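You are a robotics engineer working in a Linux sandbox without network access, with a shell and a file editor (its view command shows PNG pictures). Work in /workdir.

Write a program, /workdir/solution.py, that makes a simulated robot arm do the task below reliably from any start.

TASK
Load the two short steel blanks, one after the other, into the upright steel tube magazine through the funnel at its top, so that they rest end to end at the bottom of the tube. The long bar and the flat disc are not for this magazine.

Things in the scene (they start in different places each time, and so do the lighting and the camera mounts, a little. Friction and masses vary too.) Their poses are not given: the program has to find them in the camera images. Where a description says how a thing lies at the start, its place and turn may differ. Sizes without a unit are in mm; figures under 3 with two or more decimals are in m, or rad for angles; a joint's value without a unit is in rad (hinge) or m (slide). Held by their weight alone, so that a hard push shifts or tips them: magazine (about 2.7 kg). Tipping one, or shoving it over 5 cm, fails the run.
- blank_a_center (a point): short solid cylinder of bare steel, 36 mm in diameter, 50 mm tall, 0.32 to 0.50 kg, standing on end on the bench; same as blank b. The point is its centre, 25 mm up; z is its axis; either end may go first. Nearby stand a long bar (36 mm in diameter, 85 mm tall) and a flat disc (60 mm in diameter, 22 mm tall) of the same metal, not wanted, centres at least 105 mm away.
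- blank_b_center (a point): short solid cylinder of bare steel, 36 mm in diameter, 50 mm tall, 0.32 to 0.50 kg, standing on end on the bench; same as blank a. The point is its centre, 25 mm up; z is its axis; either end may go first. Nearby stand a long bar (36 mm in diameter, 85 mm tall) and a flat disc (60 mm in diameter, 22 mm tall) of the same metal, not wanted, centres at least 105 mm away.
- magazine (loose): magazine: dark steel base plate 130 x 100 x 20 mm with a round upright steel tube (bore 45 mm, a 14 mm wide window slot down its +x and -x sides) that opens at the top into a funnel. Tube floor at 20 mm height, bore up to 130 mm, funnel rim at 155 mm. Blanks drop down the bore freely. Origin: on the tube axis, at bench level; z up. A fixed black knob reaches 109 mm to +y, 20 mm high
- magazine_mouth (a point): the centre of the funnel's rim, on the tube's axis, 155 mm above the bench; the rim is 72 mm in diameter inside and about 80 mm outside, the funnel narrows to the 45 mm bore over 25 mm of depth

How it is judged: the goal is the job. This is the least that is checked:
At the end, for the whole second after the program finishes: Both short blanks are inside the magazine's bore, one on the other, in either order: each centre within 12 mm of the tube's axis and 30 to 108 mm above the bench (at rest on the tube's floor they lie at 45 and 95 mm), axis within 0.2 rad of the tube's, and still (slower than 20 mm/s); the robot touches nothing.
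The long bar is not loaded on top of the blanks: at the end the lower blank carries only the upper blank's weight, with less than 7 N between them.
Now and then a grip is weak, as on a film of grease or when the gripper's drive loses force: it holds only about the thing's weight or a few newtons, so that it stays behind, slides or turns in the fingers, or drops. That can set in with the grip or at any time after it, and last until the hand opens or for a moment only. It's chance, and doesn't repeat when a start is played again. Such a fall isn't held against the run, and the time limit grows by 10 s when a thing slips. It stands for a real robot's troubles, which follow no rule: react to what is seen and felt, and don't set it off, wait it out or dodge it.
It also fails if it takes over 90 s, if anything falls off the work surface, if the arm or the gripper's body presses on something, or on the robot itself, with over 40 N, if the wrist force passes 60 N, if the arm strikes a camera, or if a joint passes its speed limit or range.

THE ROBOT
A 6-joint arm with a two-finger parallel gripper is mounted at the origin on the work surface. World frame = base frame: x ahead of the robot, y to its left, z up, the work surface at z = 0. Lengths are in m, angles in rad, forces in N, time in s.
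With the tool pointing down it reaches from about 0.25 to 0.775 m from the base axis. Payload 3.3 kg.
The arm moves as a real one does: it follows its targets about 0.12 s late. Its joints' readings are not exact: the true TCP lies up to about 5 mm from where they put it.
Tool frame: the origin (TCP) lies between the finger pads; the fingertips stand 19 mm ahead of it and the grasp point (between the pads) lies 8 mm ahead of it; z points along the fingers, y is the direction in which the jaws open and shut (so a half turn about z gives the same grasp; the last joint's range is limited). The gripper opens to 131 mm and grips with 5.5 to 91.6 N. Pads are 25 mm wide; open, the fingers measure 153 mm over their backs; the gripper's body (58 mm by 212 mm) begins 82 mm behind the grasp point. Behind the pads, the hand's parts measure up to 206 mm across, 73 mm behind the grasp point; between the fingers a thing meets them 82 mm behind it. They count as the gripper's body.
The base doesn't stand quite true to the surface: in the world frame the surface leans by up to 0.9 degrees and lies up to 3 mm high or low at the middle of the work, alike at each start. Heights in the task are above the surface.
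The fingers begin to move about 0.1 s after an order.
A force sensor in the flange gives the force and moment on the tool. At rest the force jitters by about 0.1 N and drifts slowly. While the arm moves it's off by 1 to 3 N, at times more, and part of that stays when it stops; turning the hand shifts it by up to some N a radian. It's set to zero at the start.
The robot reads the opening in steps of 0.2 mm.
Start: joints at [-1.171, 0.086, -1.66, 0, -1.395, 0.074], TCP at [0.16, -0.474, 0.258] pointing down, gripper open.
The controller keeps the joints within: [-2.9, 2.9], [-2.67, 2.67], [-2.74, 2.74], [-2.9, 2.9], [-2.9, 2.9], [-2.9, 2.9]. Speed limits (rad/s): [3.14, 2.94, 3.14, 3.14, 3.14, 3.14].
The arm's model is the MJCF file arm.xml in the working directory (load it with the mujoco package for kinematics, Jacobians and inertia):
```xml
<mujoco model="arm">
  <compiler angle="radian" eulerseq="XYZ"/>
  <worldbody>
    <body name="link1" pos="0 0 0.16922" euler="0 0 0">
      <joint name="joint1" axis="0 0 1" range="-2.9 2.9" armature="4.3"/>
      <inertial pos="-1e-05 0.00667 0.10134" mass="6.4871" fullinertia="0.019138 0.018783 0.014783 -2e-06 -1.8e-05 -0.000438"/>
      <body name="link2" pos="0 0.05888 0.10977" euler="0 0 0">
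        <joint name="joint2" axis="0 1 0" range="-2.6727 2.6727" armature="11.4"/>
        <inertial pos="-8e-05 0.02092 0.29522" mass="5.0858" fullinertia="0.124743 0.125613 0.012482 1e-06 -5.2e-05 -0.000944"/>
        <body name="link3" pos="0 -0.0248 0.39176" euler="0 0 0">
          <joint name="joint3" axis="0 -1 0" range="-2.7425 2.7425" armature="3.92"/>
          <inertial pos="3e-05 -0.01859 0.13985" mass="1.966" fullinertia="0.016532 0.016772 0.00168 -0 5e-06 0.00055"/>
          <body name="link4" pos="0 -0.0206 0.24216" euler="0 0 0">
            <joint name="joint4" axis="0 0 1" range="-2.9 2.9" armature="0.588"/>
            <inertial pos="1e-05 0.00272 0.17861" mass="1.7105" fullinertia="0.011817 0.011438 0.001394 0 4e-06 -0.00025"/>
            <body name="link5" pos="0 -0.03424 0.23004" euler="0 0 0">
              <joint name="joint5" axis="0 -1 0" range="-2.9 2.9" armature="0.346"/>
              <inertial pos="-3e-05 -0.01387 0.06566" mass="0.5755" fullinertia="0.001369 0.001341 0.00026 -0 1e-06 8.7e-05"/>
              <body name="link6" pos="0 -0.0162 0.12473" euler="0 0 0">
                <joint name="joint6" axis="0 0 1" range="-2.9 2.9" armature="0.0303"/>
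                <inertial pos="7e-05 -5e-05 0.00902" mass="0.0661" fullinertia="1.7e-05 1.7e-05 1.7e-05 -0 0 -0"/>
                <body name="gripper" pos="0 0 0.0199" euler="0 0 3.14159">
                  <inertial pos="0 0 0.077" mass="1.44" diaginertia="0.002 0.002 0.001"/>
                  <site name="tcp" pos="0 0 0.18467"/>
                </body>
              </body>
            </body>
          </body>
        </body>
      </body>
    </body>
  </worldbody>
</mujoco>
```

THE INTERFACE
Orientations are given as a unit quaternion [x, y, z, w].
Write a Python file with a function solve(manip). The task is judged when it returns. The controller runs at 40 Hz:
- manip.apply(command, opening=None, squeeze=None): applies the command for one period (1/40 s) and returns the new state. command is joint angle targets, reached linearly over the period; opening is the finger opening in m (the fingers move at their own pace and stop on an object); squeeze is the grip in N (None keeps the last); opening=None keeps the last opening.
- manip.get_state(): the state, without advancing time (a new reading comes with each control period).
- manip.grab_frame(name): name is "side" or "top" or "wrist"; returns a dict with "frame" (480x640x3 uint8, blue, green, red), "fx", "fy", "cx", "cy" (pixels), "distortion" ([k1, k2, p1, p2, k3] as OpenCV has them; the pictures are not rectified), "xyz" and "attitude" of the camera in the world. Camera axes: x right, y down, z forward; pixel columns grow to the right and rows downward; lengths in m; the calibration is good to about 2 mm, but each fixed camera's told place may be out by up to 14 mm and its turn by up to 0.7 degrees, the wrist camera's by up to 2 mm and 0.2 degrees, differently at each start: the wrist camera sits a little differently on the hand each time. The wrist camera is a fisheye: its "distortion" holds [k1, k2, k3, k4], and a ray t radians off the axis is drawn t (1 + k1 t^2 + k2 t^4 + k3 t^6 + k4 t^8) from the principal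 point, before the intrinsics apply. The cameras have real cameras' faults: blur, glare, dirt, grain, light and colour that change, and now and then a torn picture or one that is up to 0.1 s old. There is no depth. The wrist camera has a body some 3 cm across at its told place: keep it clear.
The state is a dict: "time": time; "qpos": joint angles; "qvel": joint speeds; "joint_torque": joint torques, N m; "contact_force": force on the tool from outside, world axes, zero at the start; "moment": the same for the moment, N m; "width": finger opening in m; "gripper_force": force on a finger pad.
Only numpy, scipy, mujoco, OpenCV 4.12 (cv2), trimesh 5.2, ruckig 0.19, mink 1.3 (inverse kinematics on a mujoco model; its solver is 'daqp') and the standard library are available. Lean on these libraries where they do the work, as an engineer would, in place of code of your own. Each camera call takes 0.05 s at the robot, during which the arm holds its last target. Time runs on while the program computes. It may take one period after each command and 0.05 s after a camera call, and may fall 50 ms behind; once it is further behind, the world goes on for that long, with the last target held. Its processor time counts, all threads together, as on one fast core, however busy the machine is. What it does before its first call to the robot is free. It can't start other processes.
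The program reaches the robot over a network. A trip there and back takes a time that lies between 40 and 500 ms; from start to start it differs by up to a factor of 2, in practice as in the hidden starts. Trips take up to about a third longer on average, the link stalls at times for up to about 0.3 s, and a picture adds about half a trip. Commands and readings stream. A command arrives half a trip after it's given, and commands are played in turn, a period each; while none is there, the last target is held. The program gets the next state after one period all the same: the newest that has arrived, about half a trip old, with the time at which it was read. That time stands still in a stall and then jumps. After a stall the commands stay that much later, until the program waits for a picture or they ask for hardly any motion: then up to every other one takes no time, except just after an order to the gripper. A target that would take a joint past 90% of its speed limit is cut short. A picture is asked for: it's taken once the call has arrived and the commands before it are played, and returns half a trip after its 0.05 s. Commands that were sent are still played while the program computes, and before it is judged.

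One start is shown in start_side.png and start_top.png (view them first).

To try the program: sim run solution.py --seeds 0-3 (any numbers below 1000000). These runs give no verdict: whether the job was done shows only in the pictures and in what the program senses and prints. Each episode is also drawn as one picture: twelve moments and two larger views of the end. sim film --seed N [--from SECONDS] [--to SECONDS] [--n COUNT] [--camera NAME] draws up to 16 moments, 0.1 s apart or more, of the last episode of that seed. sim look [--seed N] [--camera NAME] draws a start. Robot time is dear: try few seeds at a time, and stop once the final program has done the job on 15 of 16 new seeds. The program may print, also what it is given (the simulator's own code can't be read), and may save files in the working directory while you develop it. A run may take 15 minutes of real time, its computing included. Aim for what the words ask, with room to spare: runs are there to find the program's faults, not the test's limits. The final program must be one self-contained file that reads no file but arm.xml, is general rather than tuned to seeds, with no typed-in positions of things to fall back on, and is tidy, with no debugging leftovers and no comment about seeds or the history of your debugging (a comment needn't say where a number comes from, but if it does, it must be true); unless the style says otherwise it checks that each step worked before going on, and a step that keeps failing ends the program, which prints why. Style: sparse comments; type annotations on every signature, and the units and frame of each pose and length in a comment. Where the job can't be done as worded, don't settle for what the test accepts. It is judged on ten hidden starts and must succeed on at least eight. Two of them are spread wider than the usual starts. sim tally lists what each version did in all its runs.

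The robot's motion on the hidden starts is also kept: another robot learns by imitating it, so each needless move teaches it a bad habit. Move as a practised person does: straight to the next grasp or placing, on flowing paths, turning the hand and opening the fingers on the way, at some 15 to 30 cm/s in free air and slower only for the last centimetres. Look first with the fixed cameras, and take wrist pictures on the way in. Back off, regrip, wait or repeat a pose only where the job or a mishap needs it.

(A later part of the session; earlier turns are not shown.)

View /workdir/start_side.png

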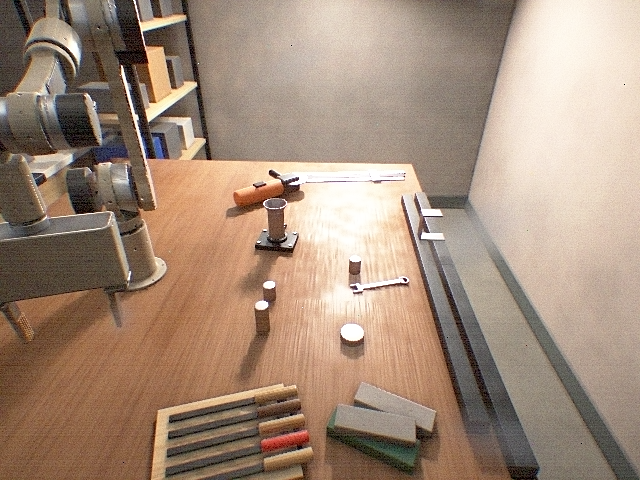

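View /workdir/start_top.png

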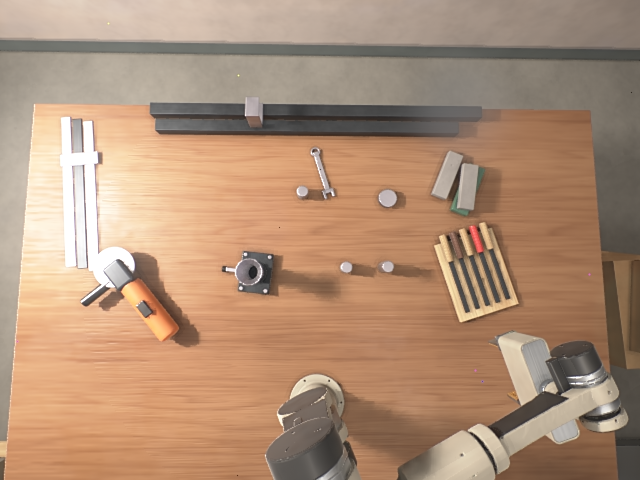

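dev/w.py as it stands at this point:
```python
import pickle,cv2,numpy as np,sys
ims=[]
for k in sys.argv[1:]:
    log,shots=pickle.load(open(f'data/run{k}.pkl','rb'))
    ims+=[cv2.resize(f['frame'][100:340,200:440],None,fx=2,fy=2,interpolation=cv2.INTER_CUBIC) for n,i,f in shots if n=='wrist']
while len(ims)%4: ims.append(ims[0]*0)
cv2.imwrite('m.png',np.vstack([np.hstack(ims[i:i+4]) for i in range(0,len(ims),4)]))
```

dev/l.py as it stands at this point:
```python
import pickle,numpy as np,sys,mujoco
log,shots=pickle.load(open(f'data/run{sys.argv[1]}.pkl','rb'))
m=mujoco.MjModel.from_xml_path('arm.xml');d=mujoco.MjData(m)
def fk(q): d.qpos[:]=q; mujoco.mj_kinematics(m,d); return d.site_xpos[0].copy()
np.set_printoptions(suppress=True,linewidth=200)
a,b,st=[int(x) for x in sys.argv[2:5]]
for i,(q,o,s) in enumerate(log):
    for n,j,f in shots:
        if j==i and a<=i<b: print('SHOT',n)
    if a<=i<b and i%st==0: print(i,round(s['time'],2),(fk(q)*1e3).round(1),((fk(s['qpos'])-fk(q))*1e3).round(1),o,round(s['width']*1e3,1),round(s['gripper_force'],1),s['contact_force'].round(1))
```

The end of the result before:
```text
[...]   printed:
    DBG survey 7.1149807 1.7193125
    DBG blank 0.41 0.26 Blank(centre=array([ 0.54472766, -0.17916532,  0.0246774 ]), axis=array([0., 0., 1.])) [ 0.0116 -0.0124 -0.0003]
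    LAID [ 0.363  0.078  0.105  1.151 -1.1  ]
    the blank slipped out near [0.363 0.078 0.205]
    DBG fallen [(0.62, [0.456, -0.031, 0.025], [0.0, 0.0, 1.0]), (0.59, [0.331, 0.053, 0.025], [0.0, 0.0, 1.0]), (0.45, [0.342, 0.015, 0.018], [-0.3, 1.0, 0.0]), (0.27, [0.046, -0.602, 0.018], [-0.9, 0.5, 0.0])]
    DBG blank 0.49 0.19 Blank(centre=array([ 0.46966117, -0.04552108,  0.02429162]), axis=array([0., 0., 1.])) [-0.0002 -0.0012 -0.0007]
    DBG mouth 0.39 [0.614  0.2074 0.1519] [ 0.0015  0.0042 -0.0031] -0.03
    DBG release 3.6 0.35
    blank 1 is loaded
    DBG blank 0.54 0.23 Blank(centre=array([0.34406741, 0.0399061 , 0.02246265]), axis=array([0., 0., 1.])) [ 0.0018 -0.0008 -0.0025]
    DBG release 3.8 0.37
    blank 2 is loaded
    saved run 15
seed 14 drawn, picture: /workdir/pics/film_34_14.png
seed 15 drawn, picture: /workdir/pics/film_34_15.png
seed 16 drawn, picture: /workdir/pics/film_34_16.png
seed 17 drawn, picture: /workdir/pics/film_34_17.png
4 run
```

View /workdir/pics/film_34_16.png

```bash
cd /workdir; python dev/w.py 16 14; echo slip; python dev/l.py 9 430 560 2 | cut -c1-120; echo; python dev/l.py 16 0 2000 1 | awk '{f=$NF; gsub(/\]/,"",f); if ($1=="SHOT"|| f>9||f<-9) print}' | head -70; python dev/l.py 14 0 2000 1 | grep -B25 -A12 -m1 " 0.048 "
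```

View /workdir/m.png

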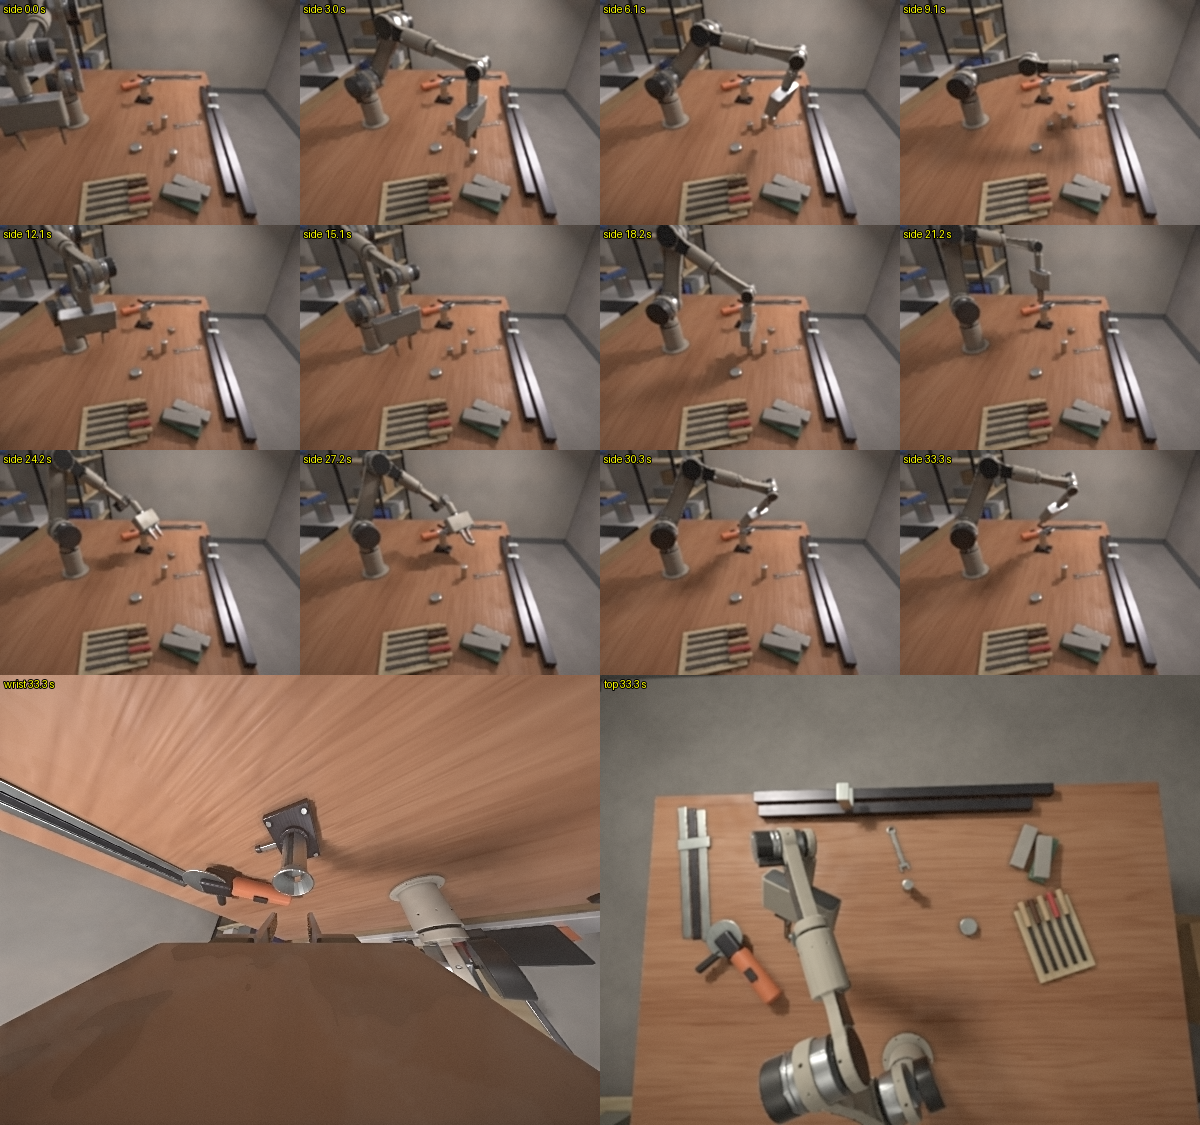

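```text
slip
430 12.67 [ 483.1 -103.6  129.8] [0.3 0.5 0.8] None 61.9 0.0 [-2.2  1.9  0.2]
432 12.73 [ 483.  -103.5  128.9] [0.4 0.2 1.6] None 61.9 0.0 [-2.5  2.1  0.3]
434 12.78 [ 482.8 -103.3  127. ] [ 0.5 -0.1  3.6] None 61.9 0.0 [-2.1  2.2  0.5]
436 12.81 [ 482.7 -103.1  123.3] [ 0.7 -0.4  7.2] None 61.9 0.0 [-2.2  1.8  0.3]
438 12.89 [ 482.5 -102.9  117.6] [ 0.8 -0.7 13. ] None 61.9 0.0 [-1.9  1.9  0.5]
440 12.93 [ 482.4 -102.8  109.3] [ 1.1 -0.9 21.1] None 61.9 0.0 [-2.7  2.   0.4]
442 12.99 [ 482.2 -102.6   98.6] [ 1.7 -1.1 31.3] None 61.9 0.0 [-2.7  2.   0.3]
444 13.04 [ 482.2 -102.6   87.7] [ 2.5 -1.3 41.4] None 61.9 0.0 [-2.2  1.4  0.9]
446 13.07 [ 482.2 -102.6   78.4] [ 2.9 -1.4 49.5] None 61.9 0.0 [-2.   1.3  1.4]
448 13.13 [ 482.2 -102.6   70.6] [ 2.9 -1.4 53.1] None 61.9 0.0 [-2.6  0.7  2.2]
450 13.18 [ 482.2 -102.6   64.6] [ 2.7 -1.4 53. ] None 61.9 0.0 [-2.3  1.5  1.9]
452 13.22 [ 482.2 -102.6   60.3] [ 2.4 -1.3 50.3] None 61.9 0.0 [-2.9  1.1  1. ]
454 13.29 [ 482.2 -102.6   57. ] [ 1.7 -1.2 39.8] None 61.9 0.0 [-1.1  1.2  0.2]
456 13.33 [ 482.2 -102.5   53.6] [ 1.  -1.1 34.3] None 61.9 0.0 [-2.2  0.5 -0.7]
458 13.38 [ 482.2 -102.5   50.5] [ 0.2 -1.  27.6] None 61.9 0.0 [-3.1  0.3 -1.1]
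460 13.43 [ 482.2 -102.5   48. ] [-0.4 -0.9 21.9] None 61.9 0.0 [-2.1  0.6 -0.9]
462 13.49 [ 482.2 -102.6   46.2] [-0.8 -0.9 16.6] None 61.9 0.0 [-2.   1.  -0.6]
464 13.53 [ 482.2 -102.6   45.1] [-0.8 -0.9 14.1] None 61.9 0.0 [-2.2  0.7 -0.7]
466 13.58 [ 482.2 -102.5   44.6] [-0.4 -0.9 11.4] None 61.9 0.0 [-2.   0.7 -0.2]
468 13.64 [ 482.2 -102.5   44.4] [ 0.2 -1.   8.4] None 61.9 0.0 [-2.5  1.3  0.1]
470 13.68 [ 482.2 -102.5   44.4] [ 0.4 -1.   6.4] None 61.9 0.0 [-2.3  1.  -0.4]
472 13.73 [ 482.2 -102.5   44.4] [ 0.3 -1.   4.1] 0.0 61.9 0.0 [-2.7  0.9 -0.4]
474 13.78 [ 482.2 -102.5   44.4] [ 0.2 -1.   2.3] 0.0 61.9 0.0 [-2.4  1.3 -0. ]
476 13.83 [ 482.2 -102.5   44.4] [-0.  -0.9  1.1] 0.0 61.9 0.0 [-2.1  1.3  0.2]
478 13.88 [ 482.2 -102.5   44.4] [-0.1 -0.8  0.5] 0.0 61.9 0.0 [-2.3  1.3  0.1]
480 13.94 [ 482.2 -102.5   44.4] [-0.  -0.8  0.3] 0.0 61.9 0.0 [-2.5  1.2 -0.2]
482 13.98 [ 482.2 -102.5   44.4] [ 0.  -0.8  0.3] 0.0 58.1 0.0 [-2.1  1.4 -0. ]
484 14.03 [ 482.2 -102.5   44.4] [ 0.1 -0.8  0.3] 0.0 49.2 0.0 [-2.   1.4 -0.2]
486 14.09 [ 482.2 -102.5   44.4] [ 0.1 -0.7  0.3] 0.0 36.7 1.2 [-1.2  6.3  1.6]
488 14.13 [ 482.2 -102.6   44.4] [ 0.1 -0.7  0.3] None 35.1 32.0 [-2.5  1.   1.6]
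490 14.17 [ 482.2 -102.6   44.8] [ 0.2 -0.6 -0.1] None 35.1 32.0 [-2.7 -0.7  1.8]
492 14.23 [ 482.2 -102.6   46.4] [ 0.2 -0.5 -1.7] None 35.1 32.0 [-2.9 -0.6  1.5]
494 14.28 [ 482.1 -102.4   50. ] [ 0.2 -0.6 -5.3] None 35.1 32.0 [-3.  -0.5  1.9]
496 14.33 [ 482.  -101.6   56.2] [  0.4  -1.3 -11.5] None 35.5 12.1 [-2.7  0.1  0.3]
498 14.37 [481.6 -99.4  64.9] [  0.8  -3.3 -20.3] None 35.5 10.9 [-2.9  0.2 -0.3]
500 14.44 [480.8 -95.3  75.6] [  1.6  -7.3 -30.9] None 35.5 10.6 [-2.6  0.3 -0.1]
502 14.49 [479.6 -89.   86.8] [  2.8 -13.6 -42.1] None 35.5 10.6 [-2.4  0.6 -1. ]
504 14.53 [478.  -80.8  97.6] [  3.5 -21.4 -52.1] None 35.3 10.6 [-1.2  0.4 -2.4]
506 14.58 [476.3 -71.5 107.5] [  2.8 -29.9 -59. ] None 35.3 10.6 [-1.8 -0.1 -3.7]
508 14.63 [474.4 -61.4 116.6] [  2.6 -38.2 -61.7] None 35.3 10.6 [-3.5 -0.2 -4. ]
510 14.69 [472.3 -50.8 124.9] [  4.  -45.1 -58.9] None 23.0 0.0 [-2.7  0.9 -0.7]
512 14.73 [470.3 -39.8 132.4] [  6.1 -52.2 -57.4] None 9.5 0.0 [-2.9  0.5 -0.3]
514 14.78 [468.3 -29.2 139. ] [  8.  -56.5 -53. ] None 3.4 0.0 [-3.  -0.1 -0.1]
516 14.84 [466.5 -19.9 144.3] [  8.6 -56.5 -46.1] None 1.0 0.0 [-1.1  0.3 -0.1]
518 14.89 [465.1 -12.7 148.2] [  8.5 -54.3 -40.2] None 0.4 0.0 [-2.5  0.8  1.5]
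520 14.94 [464.2  -7.7 150.8] [  8.1 -49.  -33.5] None 0.4 0.0 [-2.1  0.4  2.1]
522 14.97 [463.6  -4.9 152.2] [  7.6 -44.7 -29.2] None 0.4 0.0 [-2.6  0.4  0.9]
524 15.01 [463.4  -3.8 152.8] [  6.8 -38.6 -24.4] None 0.4 0.0 [-2.1  1.4  0.8]
526 15.07 [463.4  -3.6 152.9] [  4.7 -25.  -15.3] None 0.4 0.0 [-2.3  1.7  1.3]
528 15.12 [463.4  -3.6 152.9] [  3.2 -16.1  -9.9] None 0.4 0.0 [-2.4  2.4  0.9]
530 15.18 [463.5  -4.1 152.8] [ 1.6 -7.6 -5.4] None 0.4 0.0 [-2.4  2.6  0.3]
532 15.22 [463.8  -5.7 152.6] [ 0.6 -2.7 -3.5] None 0.4 0.0 [-2.6  2.5  0.6]
534 15.28 [464.5  -9.4 152. ] [-1.2  4.7 -1.2] None 0.4 0.0 [-2.5  1.7  0.9]
536 15.33 [465.7 -15.7 151.1] [-2.8 11.9  0.1] None 0.4 0.0 [-2.9  1.2  0.4]
538 15.39 [467.4 -24.6 149.7] [-4.8 20.8  1.4] None 0.4 0.0 [-2.5  0.3  0.4]
540 15.42 [469.5 -35.6 148. ] [-7.  31.9  3.2] 0.062 0.4 0.0 [-2.9  0.9 -0.2]
542 15.48 [471.8 -48.  145.8] [-9.4 44.3  5.4] 0.062 0.4 0.0 [-3.   0.8 -0. ]
544 15.54 [474.2 -60.6 143.4] [-11.4  55.9   8.1] 0.062 0.4 0.0 [-3.5  2.5 -0. ]
546 15.57 [476.3 -71.8 141.1] [-13.   65.3  10.9] 0.062 0.4 0.0 [-4.   2.6  0.2]
548 15.63 [478.2 -81.5 138.8] [-13.6  69.1  13.7] 0.062 0.4 0.0 [-3.1  2.7  0.3]
550 15.69 [479.7 -89.4 136.6] [-13.7  67.5  15.3] 0.062 0.4 0.0 [-3.4  2.5 -0.3]
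552 15.72 [480.8 -95.3 134.6] [-13.8  66.7  16.4] 0.062 3.0 0.0 [-2.1  2.2 -0.3]
554 15.77 [481.5 -99.1 132.8] [-12.7  61.2  16.6] 0.062 9.9 0.0 [-1.8  1.8  1. ]
556 15.82 [ 481.9 -101.2  131.5] [-10.3  49.1  15.2] 0.062 22.0 0.0 [-2.3  0.4 -0.3]
558 15.88 [ 482.1 -102.2  130.5] [-8.  36.4 13.3] 0.062 35.3 0.0 [-2.6  1.4  0.3]

SHOT top
SHOT side
0 0.54 [ 160.  -473.5  257.1] [-0. -0.  0.] None 131.1 0.0 [ 0.2 -0.1 -0.1]
2 0.59 [ 160.4 -473.3  257. ] [-0.4 -0.2  0.1] None 131.1 0.0 [ 0.  -0.1  0. ]
10 0.77 [ 179.6 -465.5  252.3] [-19.6  -7.9   4.8] None 131.1 0.0 [ 0.1  0.1 -0. ]
11 0.8 [ 184.5 -463.5  251.1] [-24.5  -9.9   6. ] 0.062 131.1 0.0 [0.  0.3 0. ]
16 0.94 [ 213.7 -451.7  243.9] [-47.8 -19.5  12.6] 0.062 131.1 0.0 [-1.5 -0.3 -0. ]
17 0.97 [ 219.8 -449.2  242.4] [-51.1 -21.   13.5] 0.062 131.1 0.0 [-1.1 -1.1 -0.1]
20 1.04 [ 238.1 -441.8  237.8] [-61.5 -25.1  15.8] 0.062 131.1 0.0 [-0.  -0.8 -0.1]
25 1.17 [ 268.6 -429.4  230.3] [-74.7 -30.5  19.8] 0.062 121.8 0.0 [-1.6 -1.2 -0.3]
26 1.18 [ 274.8 -426.9  228.7] [-77.3 -31.6  20.8] 0.062 118.4 0.0 [-1.5 -1.6 -0.6]
31 1.32 [ 305.4 -414.5  221.1] [-76.1 -31.2  22.2] 0.062 88.5 0.0 [-0.1 -0.3 -0.6]
32 1.34 [ 311.5 -412.   219.6] [-76.1 -31.1  22.2] 0.062 82.8 0.0 [-0.1 -0.4 -0.6]
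33 1.36 [ 317.6 -409.5  218. ] [-78.1 -31.9  22.8] 0.062 78.9 0.0 [ 0.6 -0.2 -0.5]
34 1.39 [ 323.8 -407.1  216.5] [-76.  -31.1  22.3] 0.062 71.3 0.0 [ 1.3 -0.4 -0.5]
42 1.58 [ 372.9 -387.1  204.1] [-79.8 -29.9  20.3] 0.062 62.1 0.0 [ 0.4  0.9 -0.1]
43 1.62 [ 379.1 -384.6  202.5] [-78.  -28.8  19.5] 0.062 62.1 0.0 [-0.1  0.2 -0.2]
44 1.64 [ 385.2 -382.1  201. ] [-78.1 -28.8  19.4] 0.062 62.1 0.0 [-0.1 -1.3  0. ]
47 1.71 [ 403.7 -374.6  196.3] [-80.3 -29.7  20.1] 0.062 61.9 0.0 [ 0.2 -0.1  1. ]
48 1.74 [ 409.9 -372.1  194.7] [-78.3 -29.   19.7] 0.062 61.9 0.0 [ 0.3 -0.3 -0.1]
54 1.89 [ 447.  -357.1  185.2] [-78.5 -29.3  20.1] 0.062 61.9 0.0 [ 0.9  0.7 -0.4]
55 1.92 [ 453.2 -354.6  183.6] [-78.6 -29.3  20.2] 0.062 61.9 0.0 [ 2.1  0.7 -0.6]
56 1.94 [ 459.4 -352.1  182. ] [-78.7 -29.3  20.2] 0.062 61.9 0.0 [ 1.3  0.3 -0.5]
57 1.97 [ 465.5 -349.5  180.4] [-78.7 -29.3  20.3] 0.062 61.9 0.0 [ 1.1  0.5 -0.2]
58 1.99 [ 471.7 -347.   178.8] [-78.7 -29.4  20.3] 0.062 61.9 0.0 [ 1.1  0.4 -0.9]
59 2.0 [ 477.9 -344.5  177.2] [-82.9 -31.   21.4] 0.062 61.9 0.0 [ 1.2  0.6 -0.2]
62 2.08 [ 496.4 -337.   172.3] [-80.9 -30.3  21.1] 0.062 61.9 0.0 [ 1.1  0.5 -0.1]
63 2.12 [ 502.6 -334.5  170.7] [-78.9 -29.4  20.6] 0.062 61.9 0.0 [ 1.8  0.6 -0.1]
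64 2.14 [ 508.8 -332.   169.1] [-78.8 -29.5  20.7] 0.062 61.9 0.0 [ 1.9  0.7 -0.7]
65 2.16 [ 514.9 -329.5  167.5] [-80.9 -30.3  21.2] 0.062 61.9 0.0 [ 0.6  0.2 -0.4]
67 2.2 [ 527.2 -324.5  164.2] [-82.9 -31.1  21.9] 0.062 61.9 0.0 [ 1.8  0.6 -0.5]
73 2.37 [ 563.8 -309.7  154.3] [-78.4 -29.4  21.2] 0.062 61.9 0.0 [ 2.8  0.5 -0.4]
75 2.42 [ 575.9 -304.8  150.9] [-78.1 -29.3  21.4] 0.062 61.9 0.0 [ 1.4  0.7 -0.1]
77 2.46 [ 588.1 -299.8  147.5] [-80.  -30.1  22.1] 0.062 61.9 0.0 [ 0.3  0.4 -0.1]
78 2.49 [ 594.1 -297.4  145.8] [-77.8 -29.3  21.7] 0.062 61.9 0.0 [ 1.4  0.2 -0.4]
80 2.53 [ 606.  -292.6  142.3] [-79.3 -30.   22.5] 0.062 61.9 0.0 [ 1.8  0.8 -0.6]
82 2.58 [ 616.8 -288.2  139. ] [-77.5 -29.6  22.5] 0.062 61.9 0.0 [ 0.5  1.3 -0.1]
83 2.61 [ 621.4 -286.3  137.5] [-75.8 -29.2  22.4] 0.062 61.9 0.0 [ 2.3  0.4 -0.3]
84 2.63 [ 625.4 -284.7  136.2] [-73.5 -28.5  22.1] 0.062 61.9 0.0 [ 1.7  0.8 -0.2]
85 2.67 [ 628.9 -283.3  135. ] [-68.4 -26.8  21.1] 0.062 61.9 0.0 [ 2.6  1.  -0.3]
87 2.72 [ 634.1 -281.2  133.2] [-60.9 -24.3  19.6] 0.062 61.9 0.0 [ 2.5  1.2 -0. ]
89 2.76 [ 637.2 -279.9  131.7] [-53.9 -21.4  18.3] 0.062 61.9 0.0 [ 1.2  1.1 -0.3]
90 2.78 [ 638.2 -279.5  131.1] [-48.8 -19.4  17.2] 0.062 61.9 0.0 [ 2.1  2.  -1. ]
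91 2.8 [ 638.8 -279.3  130.6] [-45.4 -18.   16.5] 0.062 61.9 0.0 [ 2.8  1.9 -0.4]
92 2.84 [ 639.1 -279.1  130.3] [-36.  -14.2  14. ] 0.062 61.9 0.0 [ 1.8  1.4 -1.3]
93 2.87 [ 639.4 -279.   130.1] [-30.6 -12.   12.5] 0.062 61.9 0.0 [ 3.2  2.2 -1.3]
94 2.89 [ 639.5 -279.   130. ] [-25.4  -9.9  10.8] 0.062 61.9 0.0 [ 4.   2.  -0.7]
97 2.96 [ 639.5 -279.   130. ] [-13.6  -5.    6.6] None 61.9 0.0 [ 3.7  2.3 -0. ]
98 2.99 [ 639.5 -279.   130. ] [-9.2 -3.2  4.8] None 61.9 0.0 [ 3.4  1.7 -0.2]
99 3.01 [ 639.5 -279.   130. ] [-7.4 -2.4  4. ] None 61.9 0.0 [ 3.6  2.1 -0.8]
100 3.03 [ 639.5 -279.   130. ] [-5.1 -1.4  2.9] None 61.9 0.0 [3.6 1.8 0. ]
SHOT wrist
103 3.35 [ 639.5 -279.   130. ] [-0.2  0.3  0.9] None 61.9 0.0 [2.4 1.2 0. ]
104 3.38 [ 639.5 -278.9  130. ] [-0.2  0.3  1.1] None 61.9 0.0 [ 2.3  1.  -0.1]
107 3.46 [ 639.7 -278.2  129.6] [-0.2 -0.5  1.4] None 61.9 0.0 [2.4 1.1 0. ]
109 3.49 [ 640.  -277.   128.9] [-0.5 -1.7  2.1] None 61.9 0.0 [2.2 0.9 0. ]
110 3.52 [ 640.3 -276.1  128.1] [-0.7 -2.6  2.7] None 61.9 0.0 [2.3 1.2 0. ]
112 3.58 [ 641.  -273.9  125.5] [-1.4 -4.9  5.1] None 61.9 0.0 [ 3.   1.4 -0. ]
114 3.61 [ 641.7 -271.2  120.6] [-2.2 -7.5  9.8] None 61.9 0.0 [ 2.5  1.  -0.1]
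115 3.66 [ 642.1 -269.9  117.2] [-2.6 -8.8 13. ] None 61.9 0.0 [ 2.4  1.1 -0. ]
116 3.67 [ 642.4 -268.7  113.1] [ -2.9 -10.   17. ] None 61.9 0.0 [ 2.6  1.  -0.2]
117 3.69 [ 642.7 -267.7  108.5] [ -3.2 -11.   21.5] None 61.9 0.0 [ 2.4  0.6 -0.1]
121 3.8 [ 643.4 -265.2   86.6] [ -2.7 -10.8  42.2] None 61.9 0.0 [2.  0.1 2. ]
130 4.03 [ 643.5 -264.9   57.9] [ 0.6 -1.1 36.5] None 61.9 0.0 [ 2.3  1.5 -0.1]
131 4.05 [ 643.5 -264.9   56.2] [ 0.3 -0.5 32.6] None 61.9 0.0 [ 1.8  1.4 -1.2]
132 4.08 [ 643.5 -264.9   54.5] [-0.1  0.  27.4] None 61.9 0.0 [ 2.4  1.5 -1.1]
133 4.1 [ 643.5 -264.9   52.8] [-0.3  0.2 25.8] None 61.9 0.0 [ 2.   1.1 -1.1]
134 4.12 [ 643.5 -264.9   51.3] [-0.5  0.4 22.9] None 61.9 0.0 [ 2.3  0.8 -1.1]
135 4.15 [ 643.5 -264.9   49.8] [-0.6  0.5 20.2] None 61.9 0.0 [ 2.5  0.8 -1.3]
136 4.17 [ 643.5 -264.9   48.5] [-0.7  0.5 18. ] None 61.9 0.0 [ 2.4  0.1 -1.4]
697 19.52 [535.2 253.4 194.7] [-12.   -5.7  36.2] None 35.1 32.0 [-0.7 -0.  -1.9]
698 19.55 [535.3 253.4 192.6] [-9.7 -4.4 35.7] None 35.1 32.0 [-0.1 -0.  -1.4]
699 19.57 [535.3 253.4 190.9] [-7.3 -3.1 34.1] None 35.1 32.0 [ 0.4  0.9 -2. ]
700 19.6 [535.3 253.4 189.1] [-5.  -1.8 31.9] None 35.1 32.0 [ 1.3  1.9 -2.9]
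701 19.62 [535.3 253.4 187.4] [-3.8 -1.1 30.8] None 35.1 32.0 [ 1.4  1.1 -2.9]
702 19.65 [535.3 253.4 185.7] [-1.6  0.1 27. ] None 35.1 32.0 [ 1.5  0.5 -3.4]
703 19.67 [535.3 253.4 184. ] [-0.7  0.6 25.9] None 35.1 32.0 [ 2.   2.  -3.9]
704 19.69 [535.3 253.4 182.5] [ 0.2  1.1 23.6] None 35.1 32.0 [ 2.   1.1 -4.6]
705 19.73 [535.3 253.4 181. ] [ 0.7  1.4 20.2] None 35.1 32.0 [ 2.   0.8 -5.4]
706 19.75 [535.3 253.4 179.7] [ 0.7  1.3 18.2] None 35.1 32.0 [ 1.5  0.6 -4.8]
707 19.77 [535.3 253.4 178.6] [ 0.5  1.2 17.3] None 35.1 32.0 [ 1.   0.3 -4.4]
708 19.79 [535.3 253.4 177.6] [ 0.1  1.  15.7] None 35.1 32.0 [-0.1  0.6 -4.9]
709 19.82 [535.3 253.4 176.8] [-0.3  0.8 13.6] None 35.1 32.0 [ 0.3  0.6 -5. ]
710 19.84 [535.3 253.4 176.2] [-0.4  0.7 13.1] None 35.1 32.0 [ 0.1  0.4 -4.7]
711 19.88 [535.3 253.4 175.7] [-0.5  0.7 11.4] None 35.1 32.0 [ 1.4  0.5 -4.1]
712 19.9 [535.3 253.4 175.4] [-0.5  0.7 10.4] None 35.1 32.0 [ 1.   1.1 -2.8]
713 19.93 [535.3 253.4 175.2] [-0.4  0.7  9.3] None 35.1 32.0 [ 0.8  1.1 -3.1]
714 19.95 [535.3 253.4 175.1] [-0.3  0.8  8.1] None 35.1 32.0 [ 0.6  0.6 -3.6]
715 19.98 [535.3 253.4 175.1] [-0.2  0.8  7. ] None 35.1 32.0 [ 0.5  0.4 -3. ]
716 20.0 [535.3 253.4 175. ] [-0.2  0.9  5.8] None 35.1 32.0 [ 1.1  0.6 -3.7]
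717 20.02 [535.3 253.4 175. ] [-0.2  0.9  4.8] None 35.1 32.0 [ 0.6  1.1 -4.1]
718 20.05 [535.3 253.4 175. ] [-0.2  0.9  3.7] None 35.1 32.0 [ 0.9  1.2 -3.4]
719 20.07 [535.3 253.4 175. ] [-0.2  0.8  2.8] None 35.1 32.0 [ 1.   1.  -3.6]
720 20.09 [535.3 253.4 175. ] [-0.3  0.8  2.3] None 35.1 32.0 [ 0.6  1.  -3.9]
721 20.12 [535.3 253.4 175. ] [-0.3  0.8  1.7] None 35.1 32.0 [ 0.5  0.7 -4. ]
722 20.15 [535.3 253.4 175. ] [-0.4  0.8  1. ] 0.048 35.1 32.0 [ 0.6  0.2 -4.1]
723 20.18 [535.3 253.4 175. ] [-0.4  0.7  0.7] 0.048 35.1 32.0 [ 0.7  0.8 -4.1]
724 20.2 [535.3 253.4 175. ] [-0.4  0.8  0.5] 0.048 35.1 32.0 [ 0.5  0.6 -3.8]
725 20.22 [535.3 253.4 175. ] [-0.3  0.8  0.4] 0.048 35.1 32.0 [ 0.7  0.4 -3.7]
726 20.24 [535.3 253.4 175. ] [-0.3  0.8  0.4] 0.048 35.1 32.0 [ 0.8  0.5 -3.7]
727 20.27 [535.3 253.4 175. ] [-0.3  0.8  0.4] 0.048 35.1 32.0 [ 0.3  0.5 -3.2]
728 20.3 [535.3 253.4 175. ] [-0.2  0.8  0.4] None 35.1 32.0 [ 0.4  0.5 -3.6]
729 20.31 [535.3 253.4 175. ] [-0.2  0.8  0.4] None 35.1 32.0 [ 0.5  0.4 -3.5]
730 20.31 [535.3 253.4 175. ] [-0.2  0.8  0.4] None 35.1 32.0 [ 0.5  0.4 -3.5]
731 20.31 [535.3 253.4 175. ] [-0.2  0.8  0.4] None 35.1 32.0 [ 0.5  0.4 -3.5]
732 20.31 [535.3 253.4 175. ] [-0.2  0.8  0.4] None 35.1 32.0 [ 0.5  0.4 -3.5]
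733 20.31 [535.3 253.4 175. ] [-0.2  0.8  0.4] None 35.1 32.0 [ 0.5  0.4 -3.5]
734 20.31 [535.3 253.4 175. ] [-0.2  0.8  0.4] None 35.1 32.0 [ 0.5  0.4 -3.5]
Traceback (most recent call last):
  File "/workdir/dev/l.py", line 10, in <module>
    if a<=i<b and i%st==0: print(i,round(s['time'],2),(fk(q)*1e3).round(1),((fk(s['qpos'])-fk(q))*1e3).round(1),o,round(s['width']*1e3,1),round(s['gripper_force'],1),s['contact_force'].round(1))
                           ~~~~~^^^^^^^^^^^^^^^^^^^^^^^^^^^^^^^^^^^^^^^^^^^^^^^^^^^^^^^^^^^^^^^^^^^^^^^^^^^^^^^^^^^^^^^^^^^^^^^^^^^^^^^^^^^^^^^^^^^^^^^^^^^^^^^^^^^^^^^^^^^^^^^^^^^^^^^^^^^^^^^^^^
BrokenPipeError: [Errno 32] Broken pipe
Traceback (most recent call last):
  File "/workdir/dev/l.py", line 10, in <module>
    if a<=i<b and i%st==0: print(i,round(s['time'],2),(fk(q)*1e3).round(1),((fk(s['qpos'])-fk(q))*1e3).round(1),o,round(s['width']*1e3,1),round(s['gripper_force'],1),s['contact_force'].round(1))
                           ~~~~~^^^^^^^^^^^^^^^^^^^^^^^^^^^^^^^^^^^^^^^^^^^^^^^^^^^^^^^^^^^^^^^^^^^^^^^^^^^^^^^^^^^^^^^^^^^^^^^^^^^^^^^^^^^^^^^^^^^^^^^^^^^^^^^^^^^^^^^^^^^^^^^^^^^^^^^^^^^^^^^^^^
BrokenPipeError: [Errno 32] Broken pipe
```

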